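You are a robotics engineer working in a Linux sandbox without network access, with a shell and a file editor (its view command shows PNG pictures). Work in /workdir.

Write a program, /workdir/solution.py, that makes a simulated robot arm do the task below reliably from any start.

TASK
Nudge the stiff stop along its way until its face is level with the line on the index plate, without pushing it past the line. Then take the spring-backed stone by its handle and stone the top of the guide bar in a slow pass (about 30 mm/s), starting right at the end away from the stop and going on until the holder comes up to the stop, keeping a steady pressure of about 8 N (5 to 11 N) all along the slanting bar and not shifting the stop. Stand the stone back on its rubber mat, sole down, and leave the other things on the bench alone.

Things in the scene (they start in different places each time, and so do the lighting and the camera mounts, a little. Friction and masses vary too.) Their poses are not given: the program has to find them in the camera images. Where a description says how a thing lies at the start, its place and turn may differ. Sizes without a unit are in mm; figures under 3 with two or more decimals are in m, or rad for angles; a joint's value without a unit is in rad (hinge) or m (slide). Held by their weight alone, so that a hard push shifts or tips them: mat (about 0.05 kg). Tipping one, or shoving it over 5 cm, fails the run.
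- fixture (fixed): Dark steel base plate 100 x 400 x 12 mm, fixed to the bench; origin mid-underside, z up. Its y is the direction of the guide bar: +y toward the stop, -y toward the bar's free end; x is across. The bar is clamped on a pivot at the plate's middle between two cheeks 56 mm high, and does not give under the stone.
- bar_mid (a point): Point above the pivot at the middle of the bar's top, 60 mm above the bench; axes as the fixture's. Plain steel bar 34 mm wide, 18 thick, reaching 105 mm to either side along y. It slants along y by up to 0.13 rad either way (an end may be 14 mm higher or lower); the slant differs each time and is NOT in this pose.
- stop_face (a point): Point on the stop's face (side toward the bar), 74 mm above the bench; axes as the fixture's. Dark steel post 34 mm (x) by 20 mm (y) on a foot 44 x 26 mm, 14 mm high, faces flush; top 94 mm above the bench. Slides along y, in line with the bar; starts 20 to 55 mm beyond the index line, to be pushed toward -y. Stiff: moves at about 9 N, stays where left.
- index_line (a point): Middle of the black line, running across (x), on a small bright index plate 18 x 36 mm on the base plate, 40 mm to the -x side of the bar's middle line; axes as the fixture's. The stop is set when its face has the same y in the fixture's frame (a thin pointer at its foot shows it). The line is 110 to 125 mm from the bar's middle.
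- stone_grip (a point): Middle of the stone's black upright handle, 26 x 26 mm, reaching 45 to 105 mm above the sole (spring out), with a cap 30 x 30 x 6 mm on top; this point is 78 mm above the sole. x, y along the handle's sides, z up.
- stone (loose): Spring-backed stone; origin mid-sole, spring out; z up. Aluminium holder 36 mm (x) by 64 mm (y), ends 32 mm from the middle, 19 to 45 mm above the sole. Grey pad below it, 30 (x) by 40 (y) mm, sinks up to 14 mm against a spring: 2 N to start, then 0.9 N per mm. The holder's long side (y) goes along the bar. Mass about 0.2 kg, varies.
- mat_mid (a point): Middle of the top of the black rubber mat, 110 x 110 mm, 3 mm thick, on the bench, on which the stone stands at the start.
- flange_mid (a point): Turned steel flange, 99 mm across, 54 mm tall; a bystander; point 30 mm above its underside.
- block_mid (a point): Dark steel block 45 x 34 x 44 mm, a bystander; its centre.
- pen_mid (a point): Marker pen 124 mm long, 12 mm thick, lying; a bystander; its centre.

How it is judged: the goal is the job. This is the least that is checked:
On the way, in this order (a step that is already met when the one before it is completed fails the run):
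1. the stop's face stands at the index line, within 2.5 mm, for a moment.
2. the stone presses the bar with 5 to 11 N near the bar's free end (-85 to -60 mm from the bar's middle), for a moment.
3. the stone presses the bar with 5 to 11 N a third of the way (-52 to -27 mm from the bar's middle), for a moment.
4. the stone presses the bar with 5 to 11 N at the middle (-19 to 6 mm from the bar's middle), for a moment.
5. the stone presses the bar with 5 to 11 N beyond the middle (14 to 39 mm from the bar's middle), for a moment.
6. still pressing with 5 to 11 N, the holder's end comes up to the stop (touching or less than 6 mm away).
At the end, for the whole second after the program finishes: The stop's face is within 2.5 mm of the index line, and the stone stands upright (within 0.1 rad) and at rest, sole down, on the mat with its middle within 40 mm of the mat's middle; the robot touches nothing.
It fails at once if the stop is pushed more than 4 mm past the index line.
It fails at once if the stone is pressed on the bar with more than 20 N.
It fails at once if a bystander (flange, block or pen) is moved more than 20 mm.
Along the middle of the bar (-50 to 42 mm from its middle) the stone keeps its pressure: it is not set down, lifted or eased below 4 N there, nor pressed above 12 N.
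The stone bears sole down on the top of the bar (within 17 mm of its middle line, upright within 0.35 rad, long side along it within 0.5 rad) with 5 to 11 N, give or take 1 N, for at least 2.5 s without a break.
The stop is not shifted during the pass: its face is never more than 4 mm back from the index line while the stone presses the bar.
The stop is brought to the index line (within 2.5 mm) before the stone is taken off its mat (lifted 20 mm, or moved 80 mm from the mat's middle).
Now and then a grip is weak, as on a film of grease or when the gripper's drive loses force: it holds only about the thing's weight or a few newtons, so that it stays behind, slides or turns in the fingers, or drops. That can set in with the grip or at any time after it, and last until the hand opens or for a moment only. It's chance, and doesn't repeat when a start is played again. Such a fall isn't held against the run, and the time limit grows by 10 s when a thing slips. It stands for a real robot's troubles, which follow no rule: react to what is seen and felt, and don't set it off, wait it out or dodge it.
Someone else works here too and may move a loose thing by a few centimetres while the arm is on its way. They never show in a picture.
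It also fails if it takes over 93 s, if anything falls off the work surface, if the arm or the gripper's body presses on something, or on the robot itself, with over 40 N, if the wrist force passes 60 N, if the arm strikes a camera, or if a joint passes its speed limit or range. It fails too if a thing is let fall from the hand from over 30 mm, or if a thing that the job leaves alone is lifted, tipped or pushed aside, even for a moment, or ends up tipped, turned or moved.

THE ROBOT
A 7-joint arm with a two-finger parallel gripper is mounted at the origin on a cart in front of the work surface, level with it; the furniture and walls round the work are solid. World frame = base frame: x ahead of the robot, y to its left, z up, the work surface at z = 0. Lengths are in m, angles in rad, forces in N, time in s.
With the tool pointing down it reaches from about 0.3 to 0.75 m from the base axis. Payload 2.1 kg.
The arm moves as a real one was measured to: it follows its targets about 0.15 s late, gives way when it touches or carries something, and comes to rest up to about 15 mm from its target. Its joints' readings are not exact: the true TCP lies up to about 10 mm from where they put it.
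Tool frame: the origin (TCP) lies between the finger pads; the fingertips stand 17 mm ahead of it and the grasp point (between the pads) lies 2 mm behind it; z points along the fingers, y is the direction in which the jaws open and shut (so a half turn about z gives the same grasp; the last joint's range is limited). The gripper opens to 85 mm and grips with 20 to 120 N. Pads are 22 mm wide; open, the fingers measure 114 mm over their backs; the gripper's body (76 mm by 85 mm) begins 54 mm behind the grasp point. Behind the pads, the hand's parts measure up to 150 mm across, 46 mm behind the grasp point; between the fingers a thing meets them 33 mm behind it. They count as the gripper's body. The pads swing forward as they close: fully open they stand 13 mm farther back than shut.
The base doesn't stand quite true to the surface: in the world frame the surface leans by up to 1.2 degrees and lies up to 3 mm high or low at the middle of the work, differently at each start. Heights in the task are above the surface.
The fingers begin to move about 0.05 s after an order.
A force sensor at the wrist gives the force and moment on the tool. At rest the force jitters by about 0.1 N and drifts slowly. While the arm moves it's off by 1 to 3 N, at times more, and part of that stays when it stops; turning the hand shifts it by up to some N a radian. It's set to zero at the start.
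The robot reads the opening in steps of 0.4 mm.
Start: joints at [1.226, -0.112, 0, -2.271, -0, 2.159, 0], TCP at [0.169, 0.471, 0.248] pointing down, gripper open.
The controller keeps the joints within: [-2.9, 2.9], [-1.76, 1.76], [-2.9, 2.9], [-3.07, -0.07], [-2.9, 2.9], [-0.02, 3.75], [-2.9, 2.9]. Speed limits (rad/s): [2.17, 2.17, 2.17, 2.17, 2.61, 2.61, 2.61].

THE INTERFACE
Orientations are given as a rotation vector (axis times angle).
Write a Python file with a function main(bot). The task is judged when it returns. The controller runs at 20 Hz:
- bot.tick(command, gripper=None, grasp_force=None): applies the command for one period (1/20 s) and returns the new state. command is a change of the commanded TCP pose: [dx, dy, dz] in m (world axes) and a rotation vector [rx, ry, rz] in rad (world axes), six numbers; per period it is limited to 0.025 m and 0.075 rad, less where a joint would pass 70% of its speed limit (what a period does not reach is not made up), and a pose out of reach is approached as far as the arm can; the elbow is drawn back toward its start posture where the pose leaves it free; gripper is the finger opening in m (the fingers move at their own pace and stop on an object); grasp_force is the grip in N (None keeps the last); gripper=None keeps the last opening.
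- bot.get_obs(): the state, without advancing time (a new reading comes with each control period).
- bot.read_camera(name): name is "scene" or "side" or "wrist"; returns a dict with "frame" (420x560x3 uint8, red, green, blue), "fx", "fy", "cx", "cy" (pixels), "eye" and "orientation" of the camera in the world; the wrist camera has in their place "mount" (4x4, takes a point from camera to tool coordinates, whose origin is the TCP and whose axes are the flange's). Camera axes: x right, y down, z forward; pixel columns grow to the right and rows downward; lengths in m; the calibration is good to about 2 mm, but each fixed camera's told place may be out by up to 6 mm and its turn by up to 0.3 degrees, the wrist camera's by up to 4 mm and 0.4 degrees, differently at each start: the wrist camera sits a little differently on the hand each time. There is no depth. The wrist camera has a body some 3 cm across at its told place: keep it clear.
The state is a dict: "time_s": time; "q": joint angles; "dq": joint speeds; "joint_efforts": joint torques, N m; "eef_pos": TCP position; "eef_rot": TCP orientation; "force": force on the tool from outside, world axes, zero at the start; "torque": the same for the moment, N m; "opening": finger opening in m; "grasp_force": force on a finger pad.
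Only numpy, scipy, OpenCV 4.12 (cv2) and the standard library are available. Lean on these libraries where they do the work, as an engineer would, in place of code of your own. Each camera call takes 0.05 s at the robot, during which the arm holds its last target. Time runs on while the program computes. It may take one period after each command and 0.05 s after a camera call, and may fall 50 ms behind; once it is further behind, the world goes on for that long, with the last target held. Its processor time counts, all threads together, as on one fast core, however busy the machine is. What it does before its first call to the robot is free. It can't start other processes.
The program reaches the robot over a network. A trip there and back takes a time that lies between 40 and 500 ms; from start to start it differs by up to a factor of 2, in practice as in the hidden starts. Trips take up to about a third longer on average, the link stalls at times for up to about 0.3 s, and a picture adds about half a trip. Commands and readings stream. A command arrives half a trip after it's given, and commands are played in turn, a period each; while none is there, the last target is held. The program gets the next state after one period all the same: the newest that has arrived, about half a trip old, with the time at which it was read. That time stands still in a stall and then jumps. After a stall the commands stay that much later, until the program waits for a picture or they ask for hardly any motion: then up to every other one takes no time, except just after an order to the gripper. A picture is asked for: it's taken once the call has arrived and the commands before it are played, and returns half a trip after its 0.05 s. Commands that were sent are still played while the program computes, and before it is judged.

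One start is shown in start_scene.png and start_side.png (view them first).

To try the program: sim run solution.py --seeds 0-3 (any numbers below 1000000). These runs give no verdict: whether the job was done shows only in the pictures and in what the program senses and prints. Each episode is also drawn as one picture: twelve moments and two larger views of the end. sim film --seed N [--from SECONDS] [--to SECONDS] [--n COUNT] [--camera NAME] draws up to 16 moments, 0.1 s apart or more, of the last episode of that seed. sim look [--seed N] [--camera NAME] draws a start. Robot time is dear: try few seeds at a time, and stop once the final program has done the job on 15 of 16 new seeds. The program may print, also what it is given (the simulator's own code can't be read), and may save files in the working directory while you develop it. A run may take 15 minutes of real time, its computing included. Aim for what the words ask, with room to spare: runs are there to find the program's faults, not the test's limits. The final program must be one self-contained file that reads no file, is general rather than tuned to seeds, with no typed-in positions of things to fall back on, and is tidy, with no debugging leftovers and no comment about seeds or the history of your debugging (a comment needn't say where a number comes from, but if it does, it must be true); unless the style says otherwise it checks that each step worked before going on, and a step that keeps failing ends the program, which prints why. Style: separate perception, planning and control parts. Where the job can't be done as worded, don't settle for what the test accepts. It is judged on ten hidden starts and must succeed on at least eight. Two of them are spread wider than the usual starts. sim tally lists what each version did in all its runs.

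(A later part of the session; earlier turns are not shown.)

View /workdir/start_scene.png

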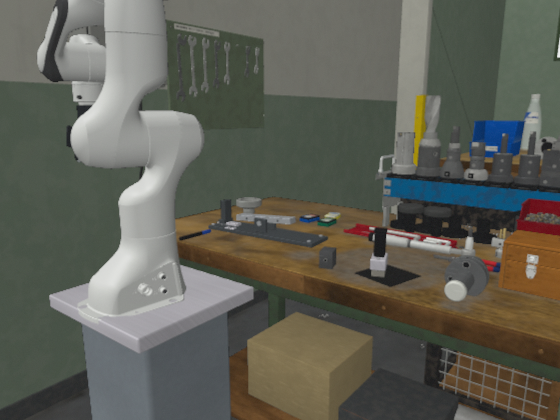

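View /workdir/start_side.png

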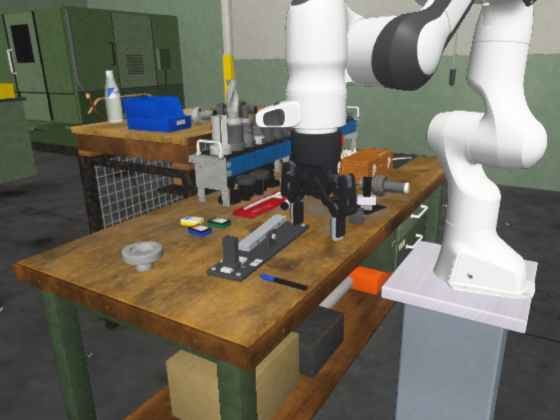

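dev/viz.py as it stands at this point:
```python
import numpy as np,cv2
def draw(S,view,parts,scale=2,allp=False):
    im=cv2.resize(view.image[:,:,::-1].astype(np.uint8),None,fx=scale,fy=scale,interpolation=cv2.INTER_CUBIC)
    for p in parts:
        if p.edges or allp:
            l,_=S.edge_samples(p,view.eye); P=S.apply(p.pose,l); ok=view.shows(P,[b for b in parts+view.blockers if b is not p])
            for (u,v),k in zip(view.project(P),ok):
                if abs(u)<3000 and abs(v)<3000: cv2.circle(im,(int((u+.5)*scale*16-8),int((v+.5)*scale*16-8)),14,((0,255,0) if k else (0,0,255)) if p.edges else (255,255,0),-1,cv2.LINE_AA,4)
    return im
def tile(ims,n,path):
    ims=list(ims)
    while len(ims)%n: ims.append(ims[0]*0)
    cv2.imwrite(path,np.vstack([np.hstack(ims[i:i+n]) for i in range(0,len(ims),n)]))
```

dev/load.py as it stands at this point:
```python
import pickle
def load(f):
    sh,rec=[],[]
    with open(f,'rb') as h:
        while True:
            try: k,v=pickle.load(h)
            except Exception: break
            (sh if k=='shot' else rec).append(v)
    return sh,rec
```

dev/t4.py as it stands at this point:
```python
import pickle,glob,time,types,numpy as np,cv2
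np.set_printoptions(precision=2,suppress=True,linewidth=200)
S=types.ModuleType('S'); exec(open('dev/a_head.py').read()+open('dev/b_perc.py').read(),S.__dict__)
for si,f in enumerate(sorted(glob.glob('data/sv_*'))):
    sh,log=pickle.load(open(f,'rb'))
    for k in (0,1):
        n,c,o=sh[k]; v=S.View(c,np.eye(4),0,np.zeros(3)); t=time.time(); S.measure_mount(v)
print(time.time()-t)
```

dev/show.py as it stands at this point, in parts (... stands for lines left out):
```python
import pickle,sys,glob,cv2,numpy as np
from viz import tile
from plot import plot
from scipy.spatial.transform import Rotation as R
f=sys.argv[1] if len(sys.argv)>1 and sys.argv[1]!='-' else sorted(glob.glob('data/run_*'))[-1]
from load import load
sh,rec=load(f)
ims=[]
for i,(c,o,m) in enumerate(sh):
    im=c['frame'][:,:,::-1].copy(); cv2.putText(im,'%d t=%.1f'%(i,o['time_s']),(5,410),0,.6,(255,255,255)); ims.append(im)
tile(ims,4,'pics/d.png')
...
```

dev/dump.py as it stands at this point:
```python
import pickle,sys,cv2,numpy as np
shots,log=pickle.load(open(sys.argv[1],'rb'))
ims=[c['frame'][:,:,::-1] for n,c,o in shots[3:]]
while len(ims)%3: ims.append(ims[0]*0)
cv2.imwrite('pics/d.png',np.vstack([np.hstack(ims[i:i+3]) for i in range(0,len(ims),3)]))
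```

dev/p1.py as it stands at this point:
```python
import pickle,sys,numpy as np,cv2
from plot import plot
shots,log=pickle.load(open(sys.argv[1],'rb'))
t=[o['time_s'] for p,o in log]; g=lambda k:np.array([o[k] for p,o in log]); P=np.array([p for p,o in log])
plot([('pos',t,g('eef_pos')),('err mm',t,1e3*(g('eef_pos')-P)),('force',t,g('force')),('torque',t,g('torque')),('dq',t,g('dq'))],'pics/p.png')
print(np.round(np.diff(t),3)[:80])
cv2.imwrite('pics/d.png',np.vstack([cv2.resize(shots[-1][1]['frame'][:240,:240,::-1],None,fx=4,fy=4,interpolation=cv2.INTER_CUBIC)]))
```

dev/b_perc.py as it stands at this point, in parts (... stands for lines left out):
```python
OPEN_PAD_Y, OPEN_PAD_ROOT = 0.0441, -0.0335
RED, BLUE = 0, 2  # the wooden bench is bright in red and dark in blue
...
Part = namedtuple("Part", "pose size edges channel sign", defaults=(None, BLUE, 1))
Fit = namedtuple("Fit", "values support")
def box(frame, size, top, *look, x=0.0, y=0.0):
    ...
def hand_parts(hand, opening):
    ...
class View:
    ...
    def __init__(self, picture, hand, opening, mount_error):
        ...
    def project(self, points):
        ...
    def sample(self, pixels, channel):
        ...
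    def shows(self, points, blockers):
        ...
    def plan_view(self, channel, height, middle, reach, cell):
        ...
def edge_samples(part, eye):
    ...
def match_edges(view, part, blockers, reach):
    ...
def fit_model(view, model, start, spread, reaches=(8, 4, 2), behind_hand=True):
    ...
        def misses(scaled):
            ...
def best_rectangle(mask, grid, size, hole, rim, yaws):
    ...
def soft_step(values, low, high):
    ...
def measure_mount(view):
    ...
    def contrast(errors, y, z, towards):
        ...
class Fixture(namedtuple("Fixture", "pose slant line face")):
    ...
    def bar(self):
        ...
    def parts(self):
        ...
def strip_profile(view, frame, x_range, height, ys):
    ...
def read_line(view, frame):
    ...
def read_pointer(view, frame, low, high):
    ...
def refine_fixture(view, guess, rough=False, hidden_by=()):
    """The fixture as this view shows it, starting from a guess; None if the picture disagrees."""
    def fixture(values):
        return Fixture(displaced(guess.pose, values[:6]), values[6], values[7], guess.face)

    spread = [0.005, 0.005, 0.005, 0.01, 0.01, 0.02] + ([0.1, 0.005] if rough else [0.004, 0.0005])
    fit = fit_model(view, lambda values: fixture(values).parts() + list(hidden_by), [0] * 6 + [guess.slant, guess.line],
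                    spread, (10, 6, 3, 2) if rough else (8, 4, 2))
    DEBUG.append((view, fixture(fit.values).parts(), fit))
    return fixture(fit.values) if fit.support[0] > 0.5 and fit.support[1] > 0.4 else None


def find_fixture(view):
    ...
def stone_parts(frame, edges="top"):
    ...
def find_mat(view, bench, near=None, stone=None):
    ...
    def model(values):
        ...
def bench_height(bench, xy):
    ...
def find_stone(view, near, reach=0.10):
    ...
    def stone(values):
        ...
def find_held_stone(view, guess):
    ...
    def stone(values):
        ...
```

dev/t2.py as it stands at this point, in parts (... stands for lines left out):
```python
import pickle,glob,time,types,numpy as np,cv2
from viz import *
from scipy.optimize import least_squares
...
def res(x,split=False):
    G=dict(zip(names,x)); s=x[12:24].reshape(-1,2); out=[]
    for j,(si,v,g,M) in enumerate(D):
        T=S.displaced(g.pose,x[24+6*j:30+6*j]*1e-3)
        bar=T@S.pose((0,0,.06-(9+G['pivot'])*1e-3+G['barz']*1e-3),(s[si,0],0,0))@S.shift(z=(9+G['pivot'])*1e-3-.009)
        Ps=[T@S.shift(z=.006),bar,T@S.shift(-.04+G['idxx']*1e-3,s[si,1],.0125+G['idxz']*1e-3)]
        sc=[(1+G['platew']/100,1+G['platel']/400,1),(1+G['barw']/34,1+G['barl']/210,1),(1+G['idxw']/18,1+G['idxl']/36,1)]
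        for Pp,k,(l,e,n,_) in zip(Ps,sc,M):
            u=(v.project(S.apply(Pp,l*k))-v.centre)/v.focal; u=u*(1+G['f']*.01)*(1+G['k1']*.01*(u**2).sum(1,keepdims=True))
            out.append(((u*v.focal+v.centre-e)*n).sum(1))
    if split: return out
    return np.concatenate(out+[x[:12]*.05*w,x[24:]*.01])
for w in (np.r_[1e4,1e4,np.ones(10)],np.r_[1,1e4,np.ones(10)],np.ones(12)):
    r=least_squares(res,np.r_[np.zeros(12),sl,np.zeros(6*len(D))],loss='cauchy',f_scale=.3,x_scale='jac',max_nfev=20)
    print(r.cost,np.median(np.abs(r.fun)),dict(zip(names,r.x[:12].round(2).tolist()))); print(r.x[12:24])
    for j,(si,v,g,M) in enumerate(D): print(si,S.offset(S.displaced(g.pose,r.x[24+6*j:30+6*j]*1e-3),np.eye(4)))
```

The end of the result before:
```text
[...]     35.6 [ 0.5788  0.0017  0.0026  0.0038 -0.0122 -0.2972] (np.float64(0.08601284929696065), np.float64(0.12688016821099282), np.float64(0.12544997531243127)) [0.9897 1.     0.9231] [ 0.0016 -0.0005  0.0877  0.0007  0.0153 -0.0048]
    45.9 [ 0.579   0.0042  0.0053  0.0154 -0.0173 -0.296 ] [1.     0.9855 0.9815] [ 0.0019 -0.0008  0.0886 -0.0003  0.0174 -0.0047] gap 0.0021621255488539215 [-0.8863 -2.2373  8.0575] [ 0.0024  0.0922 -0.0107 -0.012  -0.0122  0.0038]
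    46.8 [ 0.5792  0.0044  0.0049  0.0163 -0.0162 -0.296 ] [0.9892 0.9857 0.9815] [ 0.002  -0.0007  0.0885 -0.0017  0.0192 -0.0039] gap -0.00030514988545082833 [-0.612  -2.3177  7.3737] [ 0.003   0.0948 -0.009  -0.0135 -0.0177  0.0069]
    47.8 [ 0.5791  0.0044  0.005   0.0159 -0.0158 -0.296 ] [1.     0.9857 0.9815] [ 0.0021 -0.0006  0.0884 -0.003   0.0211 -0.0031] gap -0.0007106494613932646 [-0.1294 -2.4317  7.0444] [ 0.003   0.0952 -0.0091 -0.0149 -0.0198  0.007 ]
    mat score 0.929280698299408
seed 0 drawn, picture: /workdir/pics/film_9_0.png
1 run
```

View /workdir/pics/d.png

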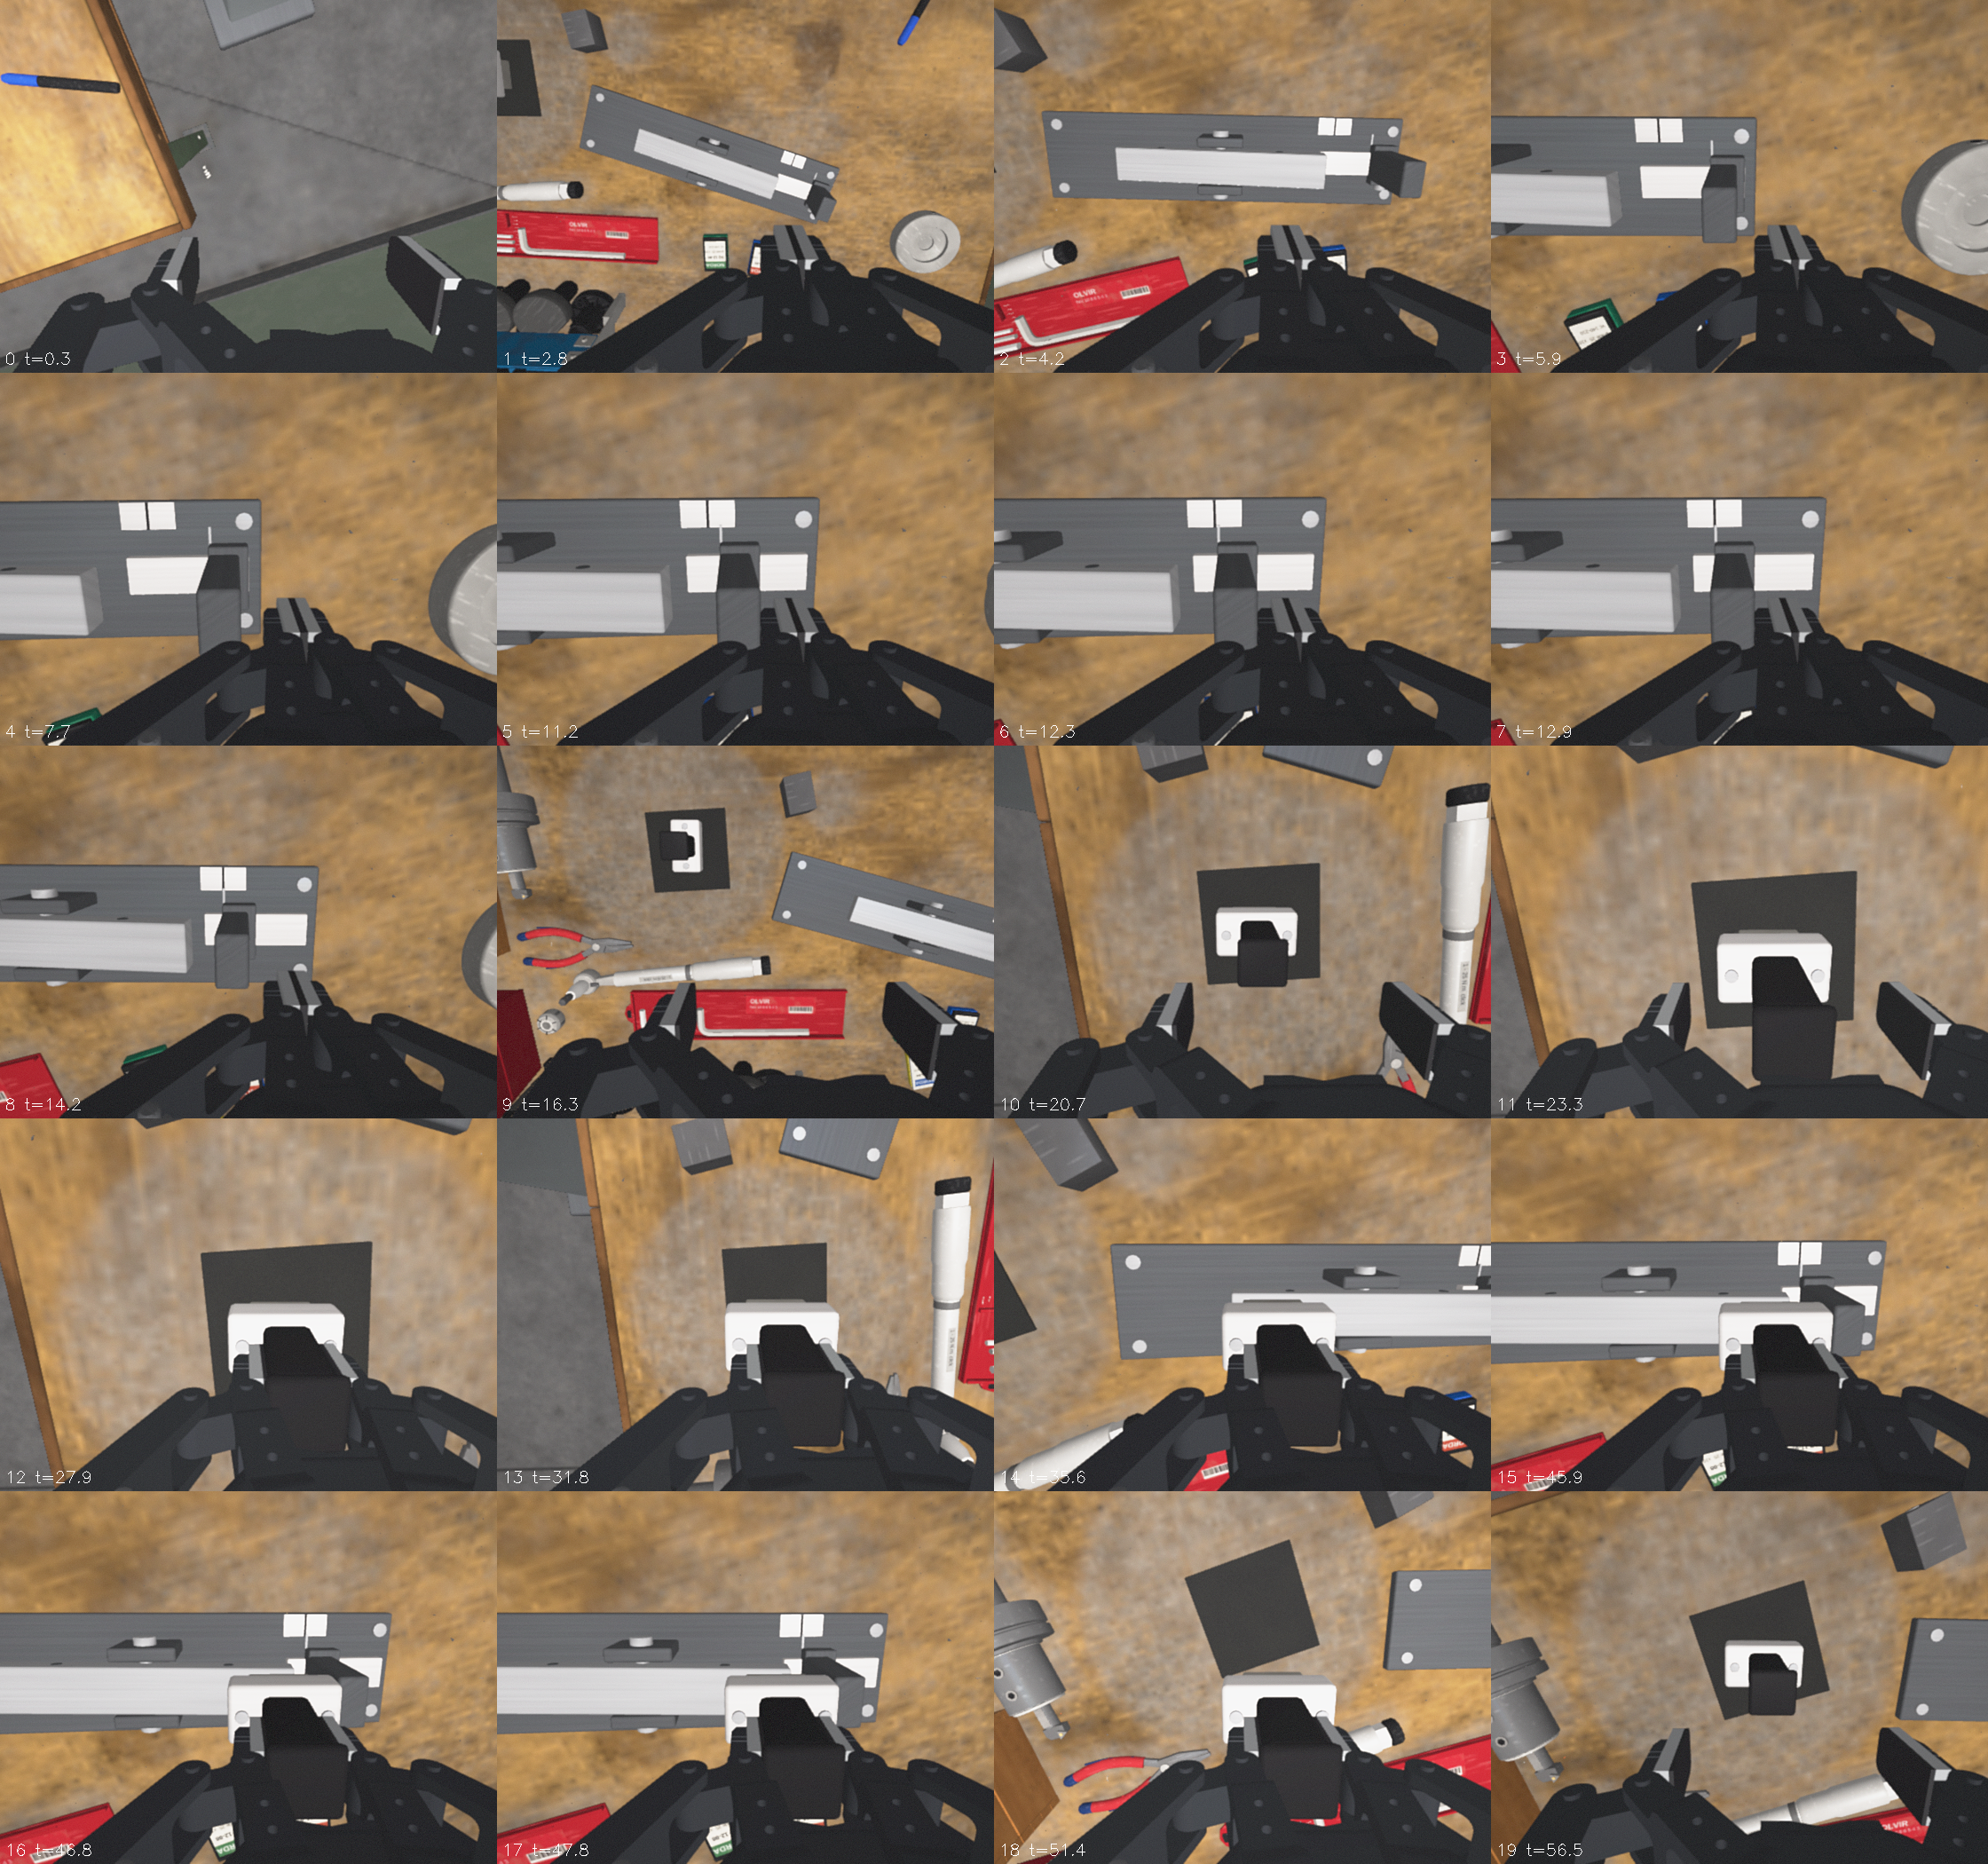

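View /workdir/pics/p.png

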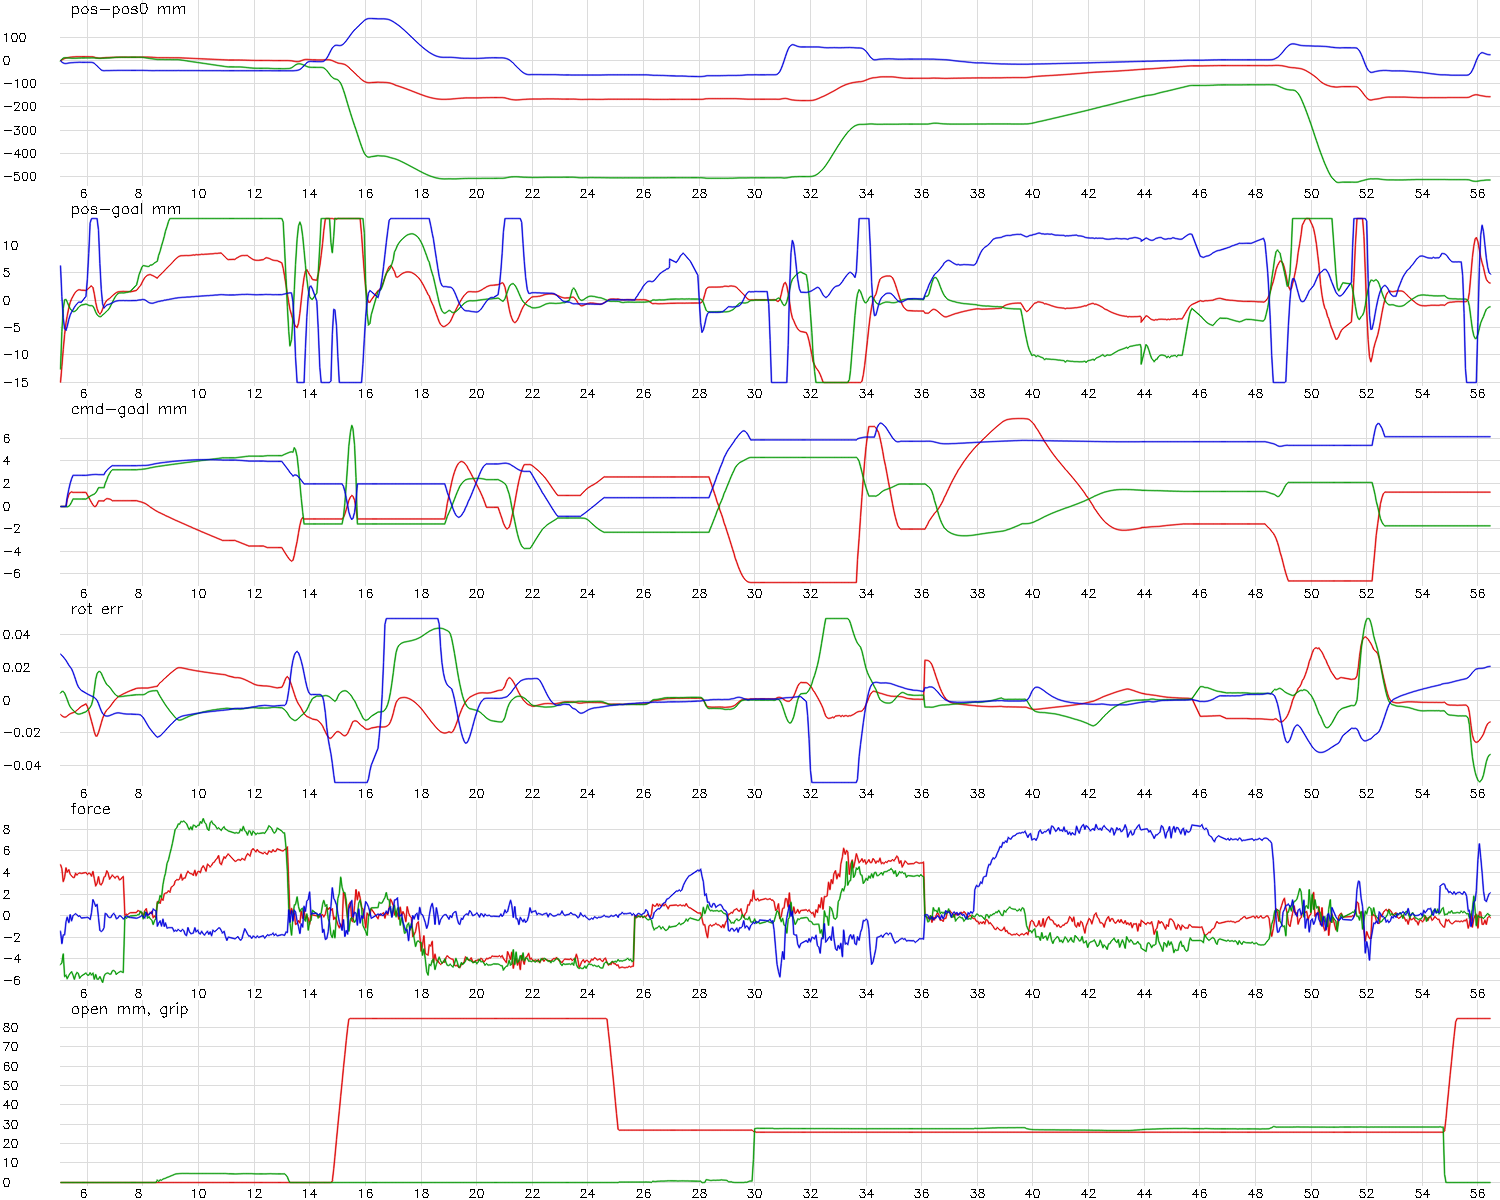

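```bash
cd /workdir; cat > dev/t5.py <<'E'
import pickle,glob,time,types,numpy as np,cv2
from viz import *
from load import load
from scipy.optimize import least_squares
np.set_printoptions(precision=4,suppress=True,linewidth=200)
S=types.ModuleType('S'); exec(open('dev/a_head.py').read()+open('dev/b_perc.py').read(),S.__dict__)
sh,_=load(sorted(glob.glob('data/run_*'))[0])
V=[S.View(c,S.pose(o['eef_pos'],o['eef_rot']),o['opening'],m+[0,0,.004]) for c,o,m in sh]
fx=S.find_fixture(V[1]); D=[]; ims=[]
for k in (1,2,3,4,5,7,8,14,15,17):
    v=V[k]; hid=S.stone_parts(v.hand@S.inv(S.DOWN)@S.shift(z=-.081),None) if k>13 else []
    fx=fx._replace(face=.1654 if k<5 else .1335 if k==5 else .1255)
    g=S.refine_fixture(v,fx,False,hid); P=g.parts()+hid; M=[S.match_edges(v,p,[b for b in P+v.blockers if b is not p],2) for p in P[:3]]
    D.append((0,v,g,M)); im=draw(S,v,P,1)[60:330]; ims.append(im)
names='barw barl barz bary barx platew platel idxw idxl idxz idxx'.split(); N=len(names)
def res(x,split=False):
    G=dict(zip(names,x)); s=x[N:N+2].reshape(-1,2); out=[]
    for j,(si,v,g,M) in enumerate(D):
        T=S.displaced(g.pose,x[N+2+6*j:N+8+6*j]*1e-3)
        bar=T@S.pose((G['barx']*1e-3,G['bary']*1e-3,.06+G['barz']*1e-3),(s[si,0],0,0))@S.shift(z=-.009)
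        Ps=[T@S.shift(z=.006),bar,T@S.shift(-.04+G['idxx']*1e-3,s[si,1],.0125+G['idxz']*1e-3)]
        sc=[(1+G['platew']/100,1+G['platel']/400,1),(1+G['barw']/34,1+G['barl']/210,1),(1+G['idxw']/18,1+G['idxl']/36,1)]
        for Pp,k,(l,e,n,_) in zip(Ps,sc,M):
            out.append(((v.project(S.apply(Pp,l*k))-e)*n).sum(1))
    if split: return out
    return np.concatenate(out+[x[:N]*.05*w,x[N+2:]*.01])
for w in (np.full(N,1e4),np.r_[1,1,1,1,1,1,1e4,1,1,1,1]):
    r=least_squares(res,np.r_[np.zeros(N),fx.slant,fx.line,np.zeros(6*len(D))],loss='cauchy',f_scale=.3,x_scale='jac',max_nfev=20)
    print(r.cost,np.median(np.abs(r.fun)),dict(zip(names,r.x[:N].round(2).tolist()))); print(r.x[N:N+2])
    for j,(si,v,g,M) in enumerate(D): print(si,S.offset(S.displaced(g.pose,r.x[N+2+6*j:N+8+6*j]*1e-3),np.eye(4)))
tile(ims,3,'pics/d.png')
v=V[7]; g=D[5][2]; x,y=np.meshgrid(np.arange(-.055,-.010,.00005),np.arange(.10,.15,.00005),indexing='ij')
px=v.project(S.apply(g.pose,np.stack([x,y,x*0+.013],-1))); im=np.stack([v.sample(px,k) for k in (2,1,0)],-1).astype(np.uint8).copy()
cv2.line(im,(int((g.line-.1)*2e4),0),(int((g.line-.1)*2e4),900),(0,255,0)); cv2.imwrite('pics/p.png',im)
E
OMP_NUM_THREADS=1 python3 dev/t5.py | grep -v score
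```

View /workdir/pics/d.png

View /workdir/pics/p.png

```text
Traceback (most recent call last):
  File "/workdir/dev/t5.py", line 13, in <module>
    g=S.refine_fixture(v,fx,False,hid); P=g.parts()+hid; M=[S.match_edges(v,p,[b for b in P+v.blockers if b is not p],2) for p in P[:3]]
                                          ^^^^^^^
AttributeError: 'NoneType' object has no attribute 'parts'
```

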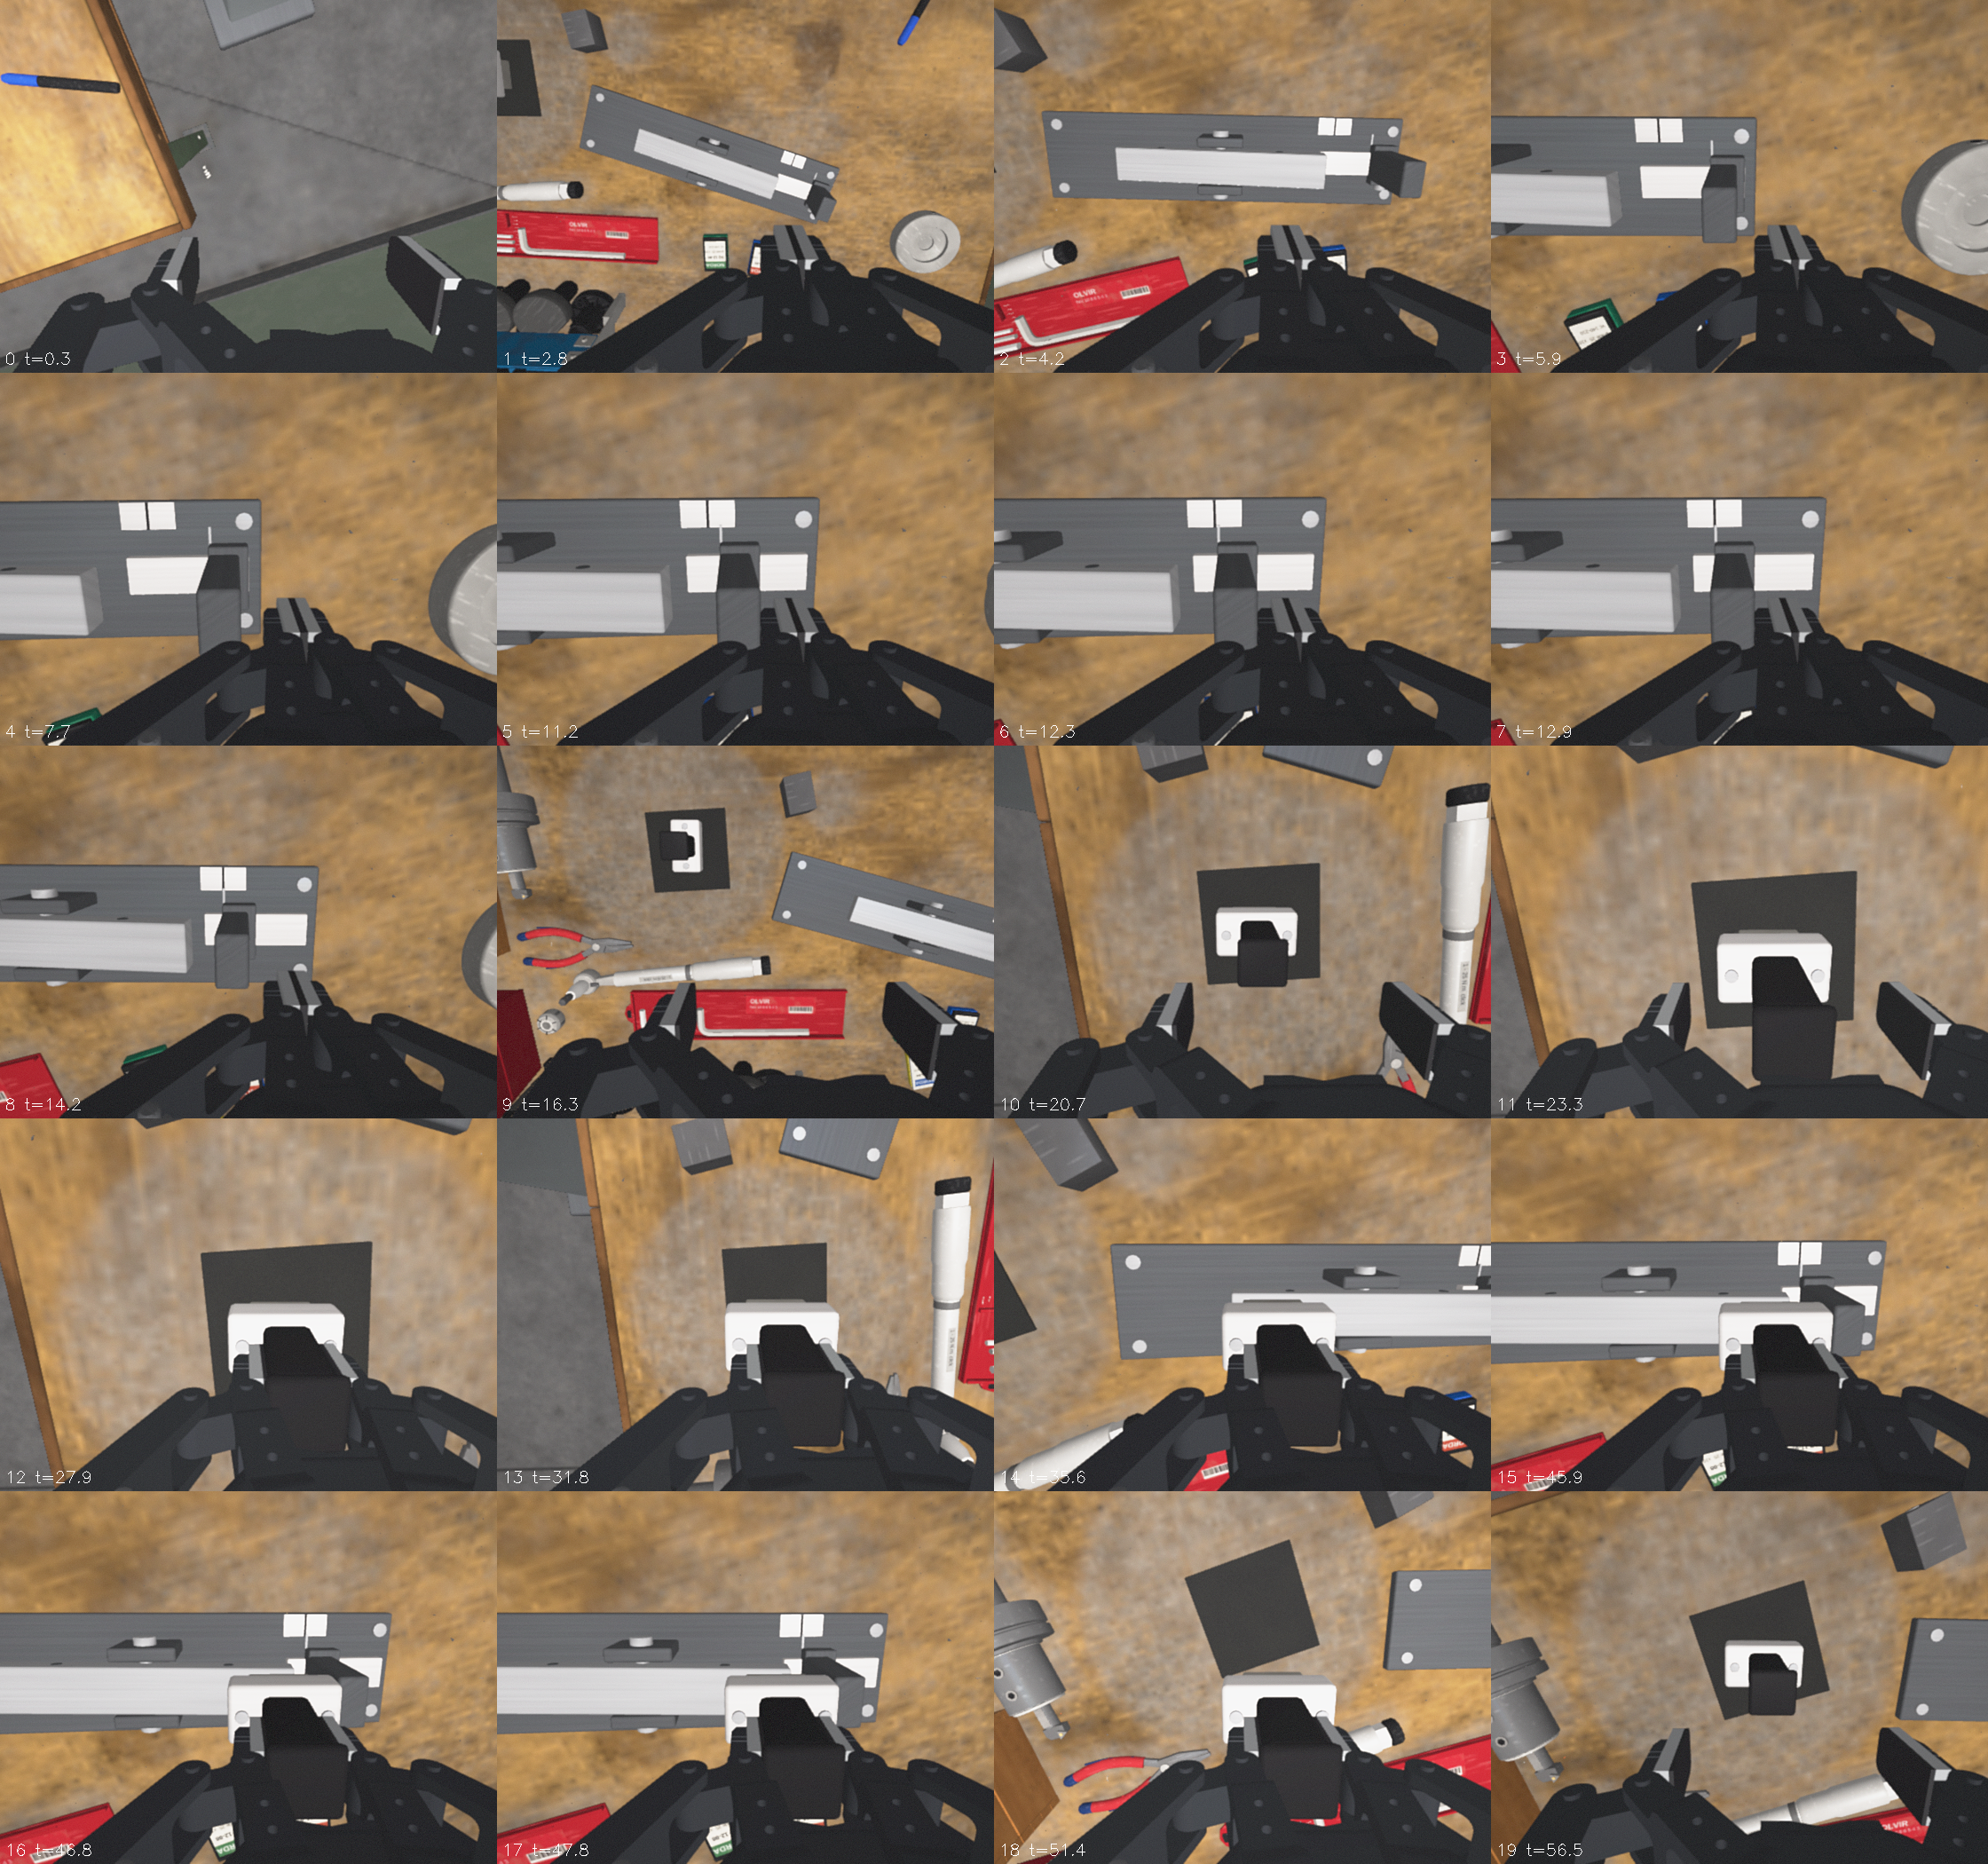

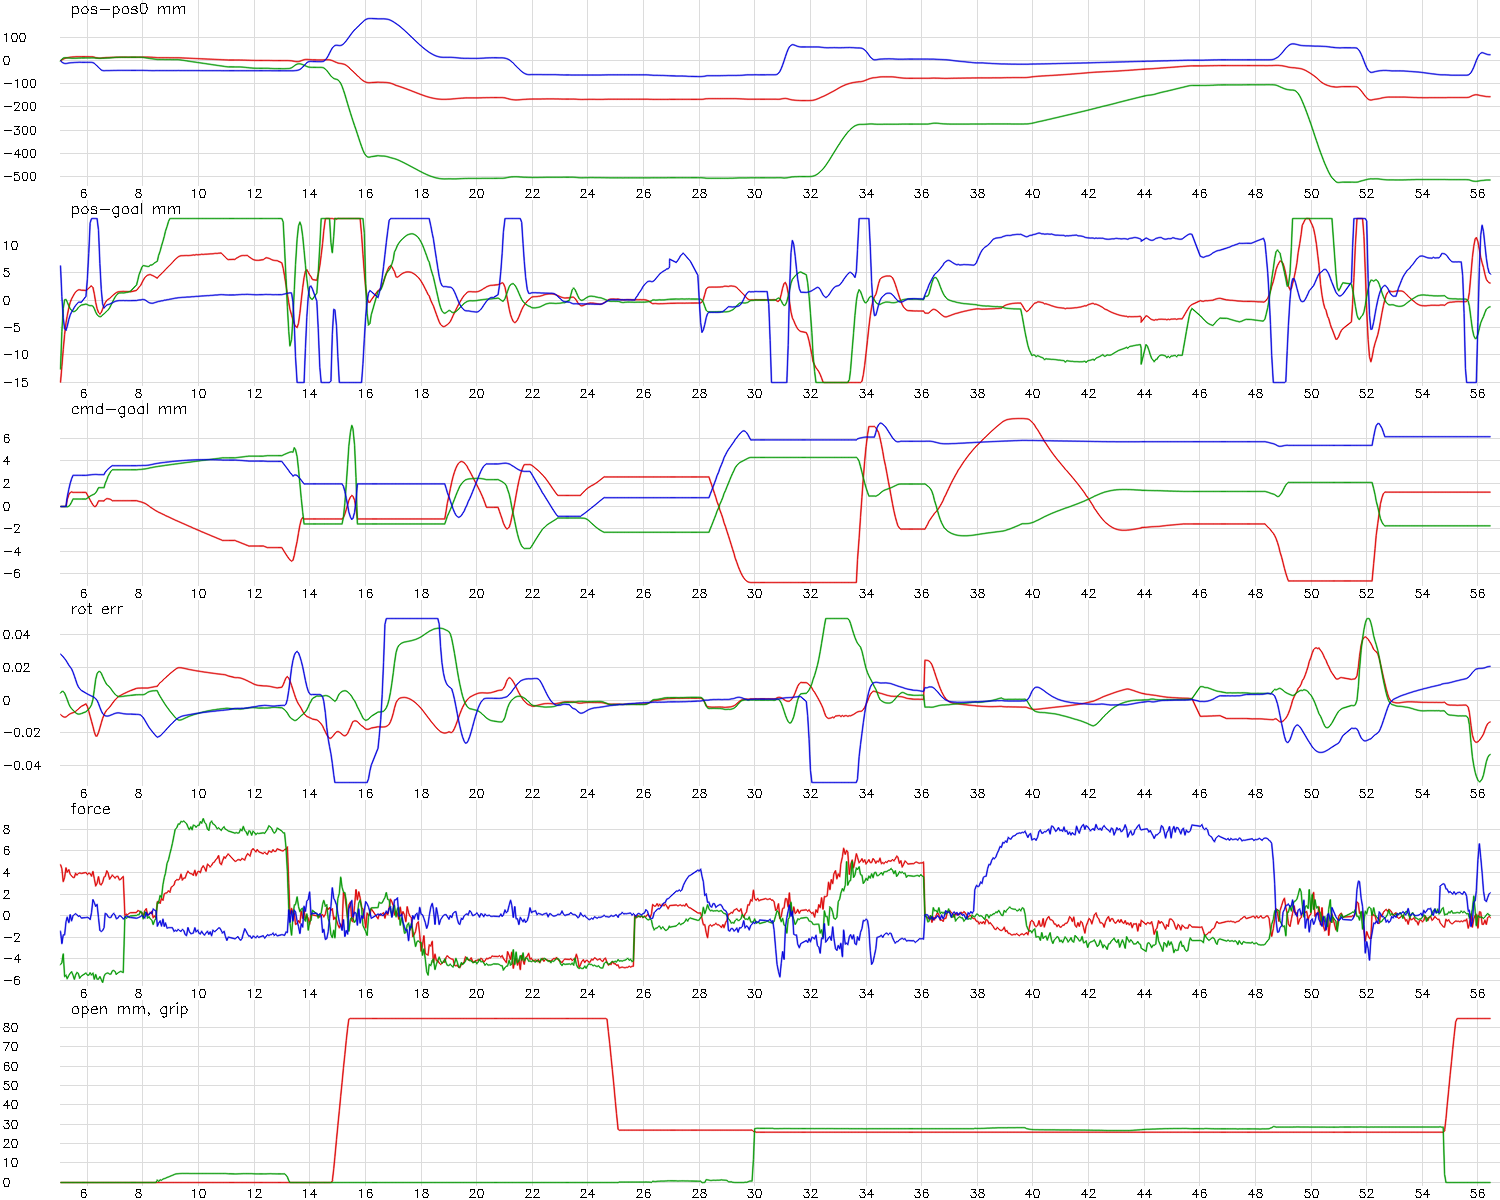

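```bash
cd /workdir; sed -i 's/(10, 6, 3, 2) if rough else (8, 4, 2))/(10, 6, 3, 2) if rough else (18, 9, 4, 2))/' dev/b_perc.py; OMP_NUM_THREADS=1 python3 dev/t5.py | grep -v score; python3 -c "
import cv2,numpy as np
a=cv2.imread('pics/d.png');b=cv2.resize(cv2.imread('pics/p.png'),None,fx=.5,fy=.5);a[-270:,600:1100]=b[100:370];cv2.imwrite('pics/d.png',a)"
```

```text
48.48085513662647 0.14227348290963554 {'barw': -0.0, 'barl': -0.0, 'barz': -0.0, 'bary': -0.0, 'barx': -0.0, 'platew': -0.0, 'platel': 0.0, 'idxw': 0.0, 'idxl': 0.0, 'idxz': 0.0, 'idxx': -0.0}
[0.0815 0.1249]
0 [ 0.5833  0.0015  0.0022  0.0161 -0.0208 -0.2999]
0 [ 0.5804  0.0031  0.0014  0.0116 -0.0162 -0.2982]
0 [ 0.5798  0.0075  0.0003  0.0387 -0.0185 -0.2943]
0 [ 0.5793  0.0077  0.0009  0.0348 -0.0196 -0.2937]
0 [ 0.5789  0.0059  0.0014  0.024  -0.0173 -0.2949]
0 [ 0.5789  0.006   0.0012  0.0233 -0.0167 -0.2951]
0 [ 0.5795  0.0063  0.0008  0.0284 -0.0164 -0.2943]
0 [ 0.5789  0.0025 -0.0005  0.0022 -0.0128 -0.2968]
0 [ 0.5794  0.0052  0.0007  0.0133 -0.0139 -0.2966]
0 [ 0.5795  0.0053  0.0005  0.0143 -0.0132 -0.297 ]
25.33986395307669 0.09916273271393226 {'barw': -0.61, 'barl': -1.03, 'barz': 1.64, 'bary': -1.28, 'barx': -0.39, 'platew': -0.09, 'platel': -0.0, 'idxw': 0.24, 'idxl': 0.2, 'idxz': 2.83, 'idxx': -0.21}
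[0.0928 0.1239]
0 [ 0.5835  0.0022  0.0023  0.0074 -0.02   -0.3011]
0 [ 0.5807  0.0038  0.0013  0.0048 -0.0156 -0.2988]
0 [ 0.5795  0.0075  0.0019  0.0047 -0.0186 -0.2985]
0 [ 0.5791  0.0078  0.0021  0.0027 -0.0195 -0.2982]
0 [ 0.5791  0.0067  0.0018  0.0033 -0.0205 -0.297 ]
0 [ 0.5791  0.0068  0.0017  0.0036 -0.02   -0.2967]
0 [ 0.5796  0.0068  0.0016  0.0052 -0.018  -0.2971]
0 [ 0.5789  0.0025 -0.0007 -0.0006 -0.0162 -0.2974]
0 [ 0.5794  0.0056  0.0015  0.004  -0.0181 -0.2975]
0 [ 0.5795  0.0057  0.0014  0.0044 -0.0171 -0.2976]
```

```bash
cd /workdir; python3 - <<'E'
s=open('dev/t5.py').read()
s=s.replace("names='barw barl barz bary barx platew platel idxw idxl idxz idxx'.split(); N=len(names)","""sl=[fx.slant,fx.line]
for si,f in enumerate(sorted(glob.glob('data/sv_*'))):
    sh,_=pickle.load(open(f,'rb'))
    W=[S.View(c,S.pose(o['eef_pos'],o['eef_rot']),o['opening'],np.zeros(3)) for n,c,o in sh]
    fx=S.find_fixture(W[0]); fx=fx._replace(face=S.read_pointer(W[0],fx.pose,fx.line+.015,fx.line+.06)); sl+=[fx.slant,fx.line]
    for v in W:
        g=S.refine_fixture(v,fx,True)
        if g is None: continue
        P=g.parts(); D.append((si,v,g,[S.match_edges(v,p,[b for b in P+v.blockers if b is not p],2) for p in P[:3]]))
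sl=sl[2:]
names='barw barl platet pivot platew platel idxw idxl idxz plateb'.split(); N=len(names)""")
s=s.replace("N+2+","N+12+").replace("N+8+","N+18+").replace("N+2","N+12").replace("fx.slant,fx.line,np.zeros","sl,np.zeros")
s=s.replace("(G['barx']*1e-3,G['bary']*1e-3,.06+G['barz']*1e-3)","(0,-G['pivot']*1e-3*s[si,0],.06)").replace("+G['idxx']*1e-3","")
s=s.replace("Ps=[T@S.shift(z=.006)","Ps=[T@S.shift(z=.006+(G['platet']+G['plateb'])*.5e-3)").replace("1+G['platel']/400,1)","1+G['platel']/400,1+(G['platet']-G['plateb'])/12)")
s=s.replace("(np.full(N,1e4),np.r_[1,1,1,1,1,1,1e4,1,1,1,1])","(np.r_[1,1,1,.1,1,1e4,1,1,1,1],np.r_[1,1,1,.1,1e4,1e4,1e4,1e4,1,1e4])")
open('dev/t5.py','w').write(s)
E
OMP_NUM_THREADS=1 python3 dev/t5.py | grep -v score
```

View /workdir/pics/p.png

```text
77.810788260813 0.10852478124155981 {'barw': -0.35, 'barl': -0.21, 'platet': -0.39, 'pivot': 17.43, 'platew': -0.07, 'platel': -0.0, 'idxw': 0.42, 'idxl': 0.44, 'idxz': 1.43, 'plateb': 1.14}
[ 0.0932  0.1241 -0.0455  0.1104 -0.0175  0.1118 -0.0161  0.1201 -0.0155  0.1184 -0.0108  0.125 ]
0 [ 0.5835  0.0023  0.0025  0.0046 -0.0196 -0.3016]
0 [ 0.5807  0.004   0.0017  0.0029 -0.0163 -0.2989]
0 [ 0.5795  0.0075  0.0021  0.01   -0.0187 -0.2969]
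0 [ 0.579   0.0077  0.0024  0.0084 -0.0191 -0.2972]
0 [ 0.5789  0.0066  0.0023  0.0053 -0.0188 -0.2967]
0 [ 0.5789  0.0067  0.0023  0.0053 -0.0179 -0.2962]
0 [ 0.5795  0.0068  0.0019  0.0078 -0.0174 -0.2963]
0 [ 0.5788  0.0029  0.0004 -0.0033 -0.0152 -0.2979]
0 [ 0.5794  0.0058  0.0019  0.0025 -0.0164 -0.2975]
0 [ 0.5794  0.0059  0.0018  0.0028 -0.0156 -0.2977]
0 [ 0.5838  0.0055  0.0087  0.0055 -0.0197 -0.3013]
0 [ 0.5814 -0.0006  0.0047 -0.0087 -0.0148 -0.3007]
0 [ 0.583   0.0052  0.0054 -0.0047 -0.0187 -0.2986]
1 [ 0.5894  0.1422  0.0037 -0.0048 -0.0024  0.0906]
1 [ 0.5877  0.1373 -0.0032 -0.0169  0.0013  0.0906]
2 [ 0.5707  0.1187  0.0047  0.0012 -0.0397 -0.0651]
2 [ 0.5687  0.1136  0.0016  0.005  -0.0347 -0.0625]
2 [ 0.5687  0.1196  0.0054 -0.0009 -0.0479 -0.0597]
3 [ 0.5619  0.1128  0.0043  0.014  -0.02   -0.2744]
3 [ 0.5615  0.107   0.0026  0.014  -0.0205 -0.2734]
3 [ 0.5601  0.1126  0.0048  0.0118 -0.0218 -0.2709]
4 [ 0.5029  0.0522  0.0026 -0.003  -0.0105 -0.2721]
4 [ 0.5006  0.0464  0.0007 -0.0111 -0.0126 -0.2732]
4 [ 0.5005  0.0528  0.0032 -0.0054 -0.0098 -0.2683]
5 [ 0.4722  0.1473  0.0017  0.0186 -0.0207 -0.1929]
5 [ 0.4723  0.142   0.0001  0.0208 -0.0216 -0.1952]
5 [ 0.4702  0.1471  0.0021  0.0146 -0.0192 -0.189 ]
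91.3953242534026 0.12166390597956386 {'barw': -0.44, 'barl': -0.51, 'platet': -1.04, 'pivot': 13.32, 'platew': -0.0, 'platel': -0.0, 'idxw': 0.0, 'idxl': 0.0, 'idxz': 1.75, 'plateb': 0.0}
[ 0.0939  0.1241 -0.0443  0.1102 -0.0157  0.1114 -0.0151  0.1197 -0.0132  0.1179 -0.0094  0.1244]
0 [ 0.5834  0.0021  0.0033  0.0075 -0.0229 -0.3009]
0 [ 0.5806  0.0037  0.0023  0.0053 -0.019  -0.2984]
0 [ 0.5795  0.0075  0.0027  0.0094 -0.0216 -0.297 ]
0 [ 0.5789  0.0078  0.0032  0.0062 -0.0219 -0.2982]
0 [ 0.579   0.0066  0.0028  0.0062 -0.0224 -0.2961]
0 [ 0.579   0.0067  0.0026  0.0066 -0.022  -0.2959]
0 [ 0.5795  0.0068  0.0024  0.0086 -0.0207 -0.296 ]
0 [ 0.5789  0.0025  0.0002 -0.0027 -0.0182 -0.2975]
0 [ 0.5793  0.0055  0.0024  0.0057 -0.0204 -0.2969]
0 [ 0.5794  0.0056  0.0023  0.006  -0.0197 -0.2973]
0 [ 0.5837  0.0053  0.0095  0.0081 -0.0244 -0.3004]
0 [ 0.5816 -0.0004  0.0038 -0.0055 -0.0164 -0.3001]
0 [ 0.5832  0.0045  0.0051 -0.0044 -0.0234 -0.2983]
1 [ 0.5894  0.1423  0.0043 -0.0052 -0.0063  0.0908]
1 [ 0.5882  0.1379 -0.0039 -0.0164 -0.0021  0.0904]
2 [ 0.5707  0.1187  0.0054  0.0014 -0.042  -0.0649]
2 [ 0.5687  0.1141  0.002   0.0103 -0.0365 -0.0615]
2 [ 0.5688  0.1195  0.006  -0.0002 -0.0537 -0.0593]
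3 [ 0.5619  0.1128  0.005   0.0141 -0.0222 -0.2742]
3 [ 0.5616  0.1076  0.0034  0.0224 -0.0213 -0.2733]
3 [ 0.5602  0.1125  0.0053  0.0116 -0.0266 -0.2703]
4 [ 0.5029  0.0523  0.0033 -0.0038 -0.0114 -0.272 ]
4 [ 0.5006  0.0466  0.0012 -0.0077 -0.0121 -0.2735]
4 [ 0.5004  0.0528  0.0039 -0.0058 -0.0115 -0.2681]
5 [ 0.4722  0.1472  0.0022  0.019  -0.0208 -0.193 ]
5 [ 0.4724  0.1426  0.0009  0.0294 -0.0207 -0.1962]
5 [ 0.4701  0.147   0.0024  0.0146 -0.0196 -0.1891]
```

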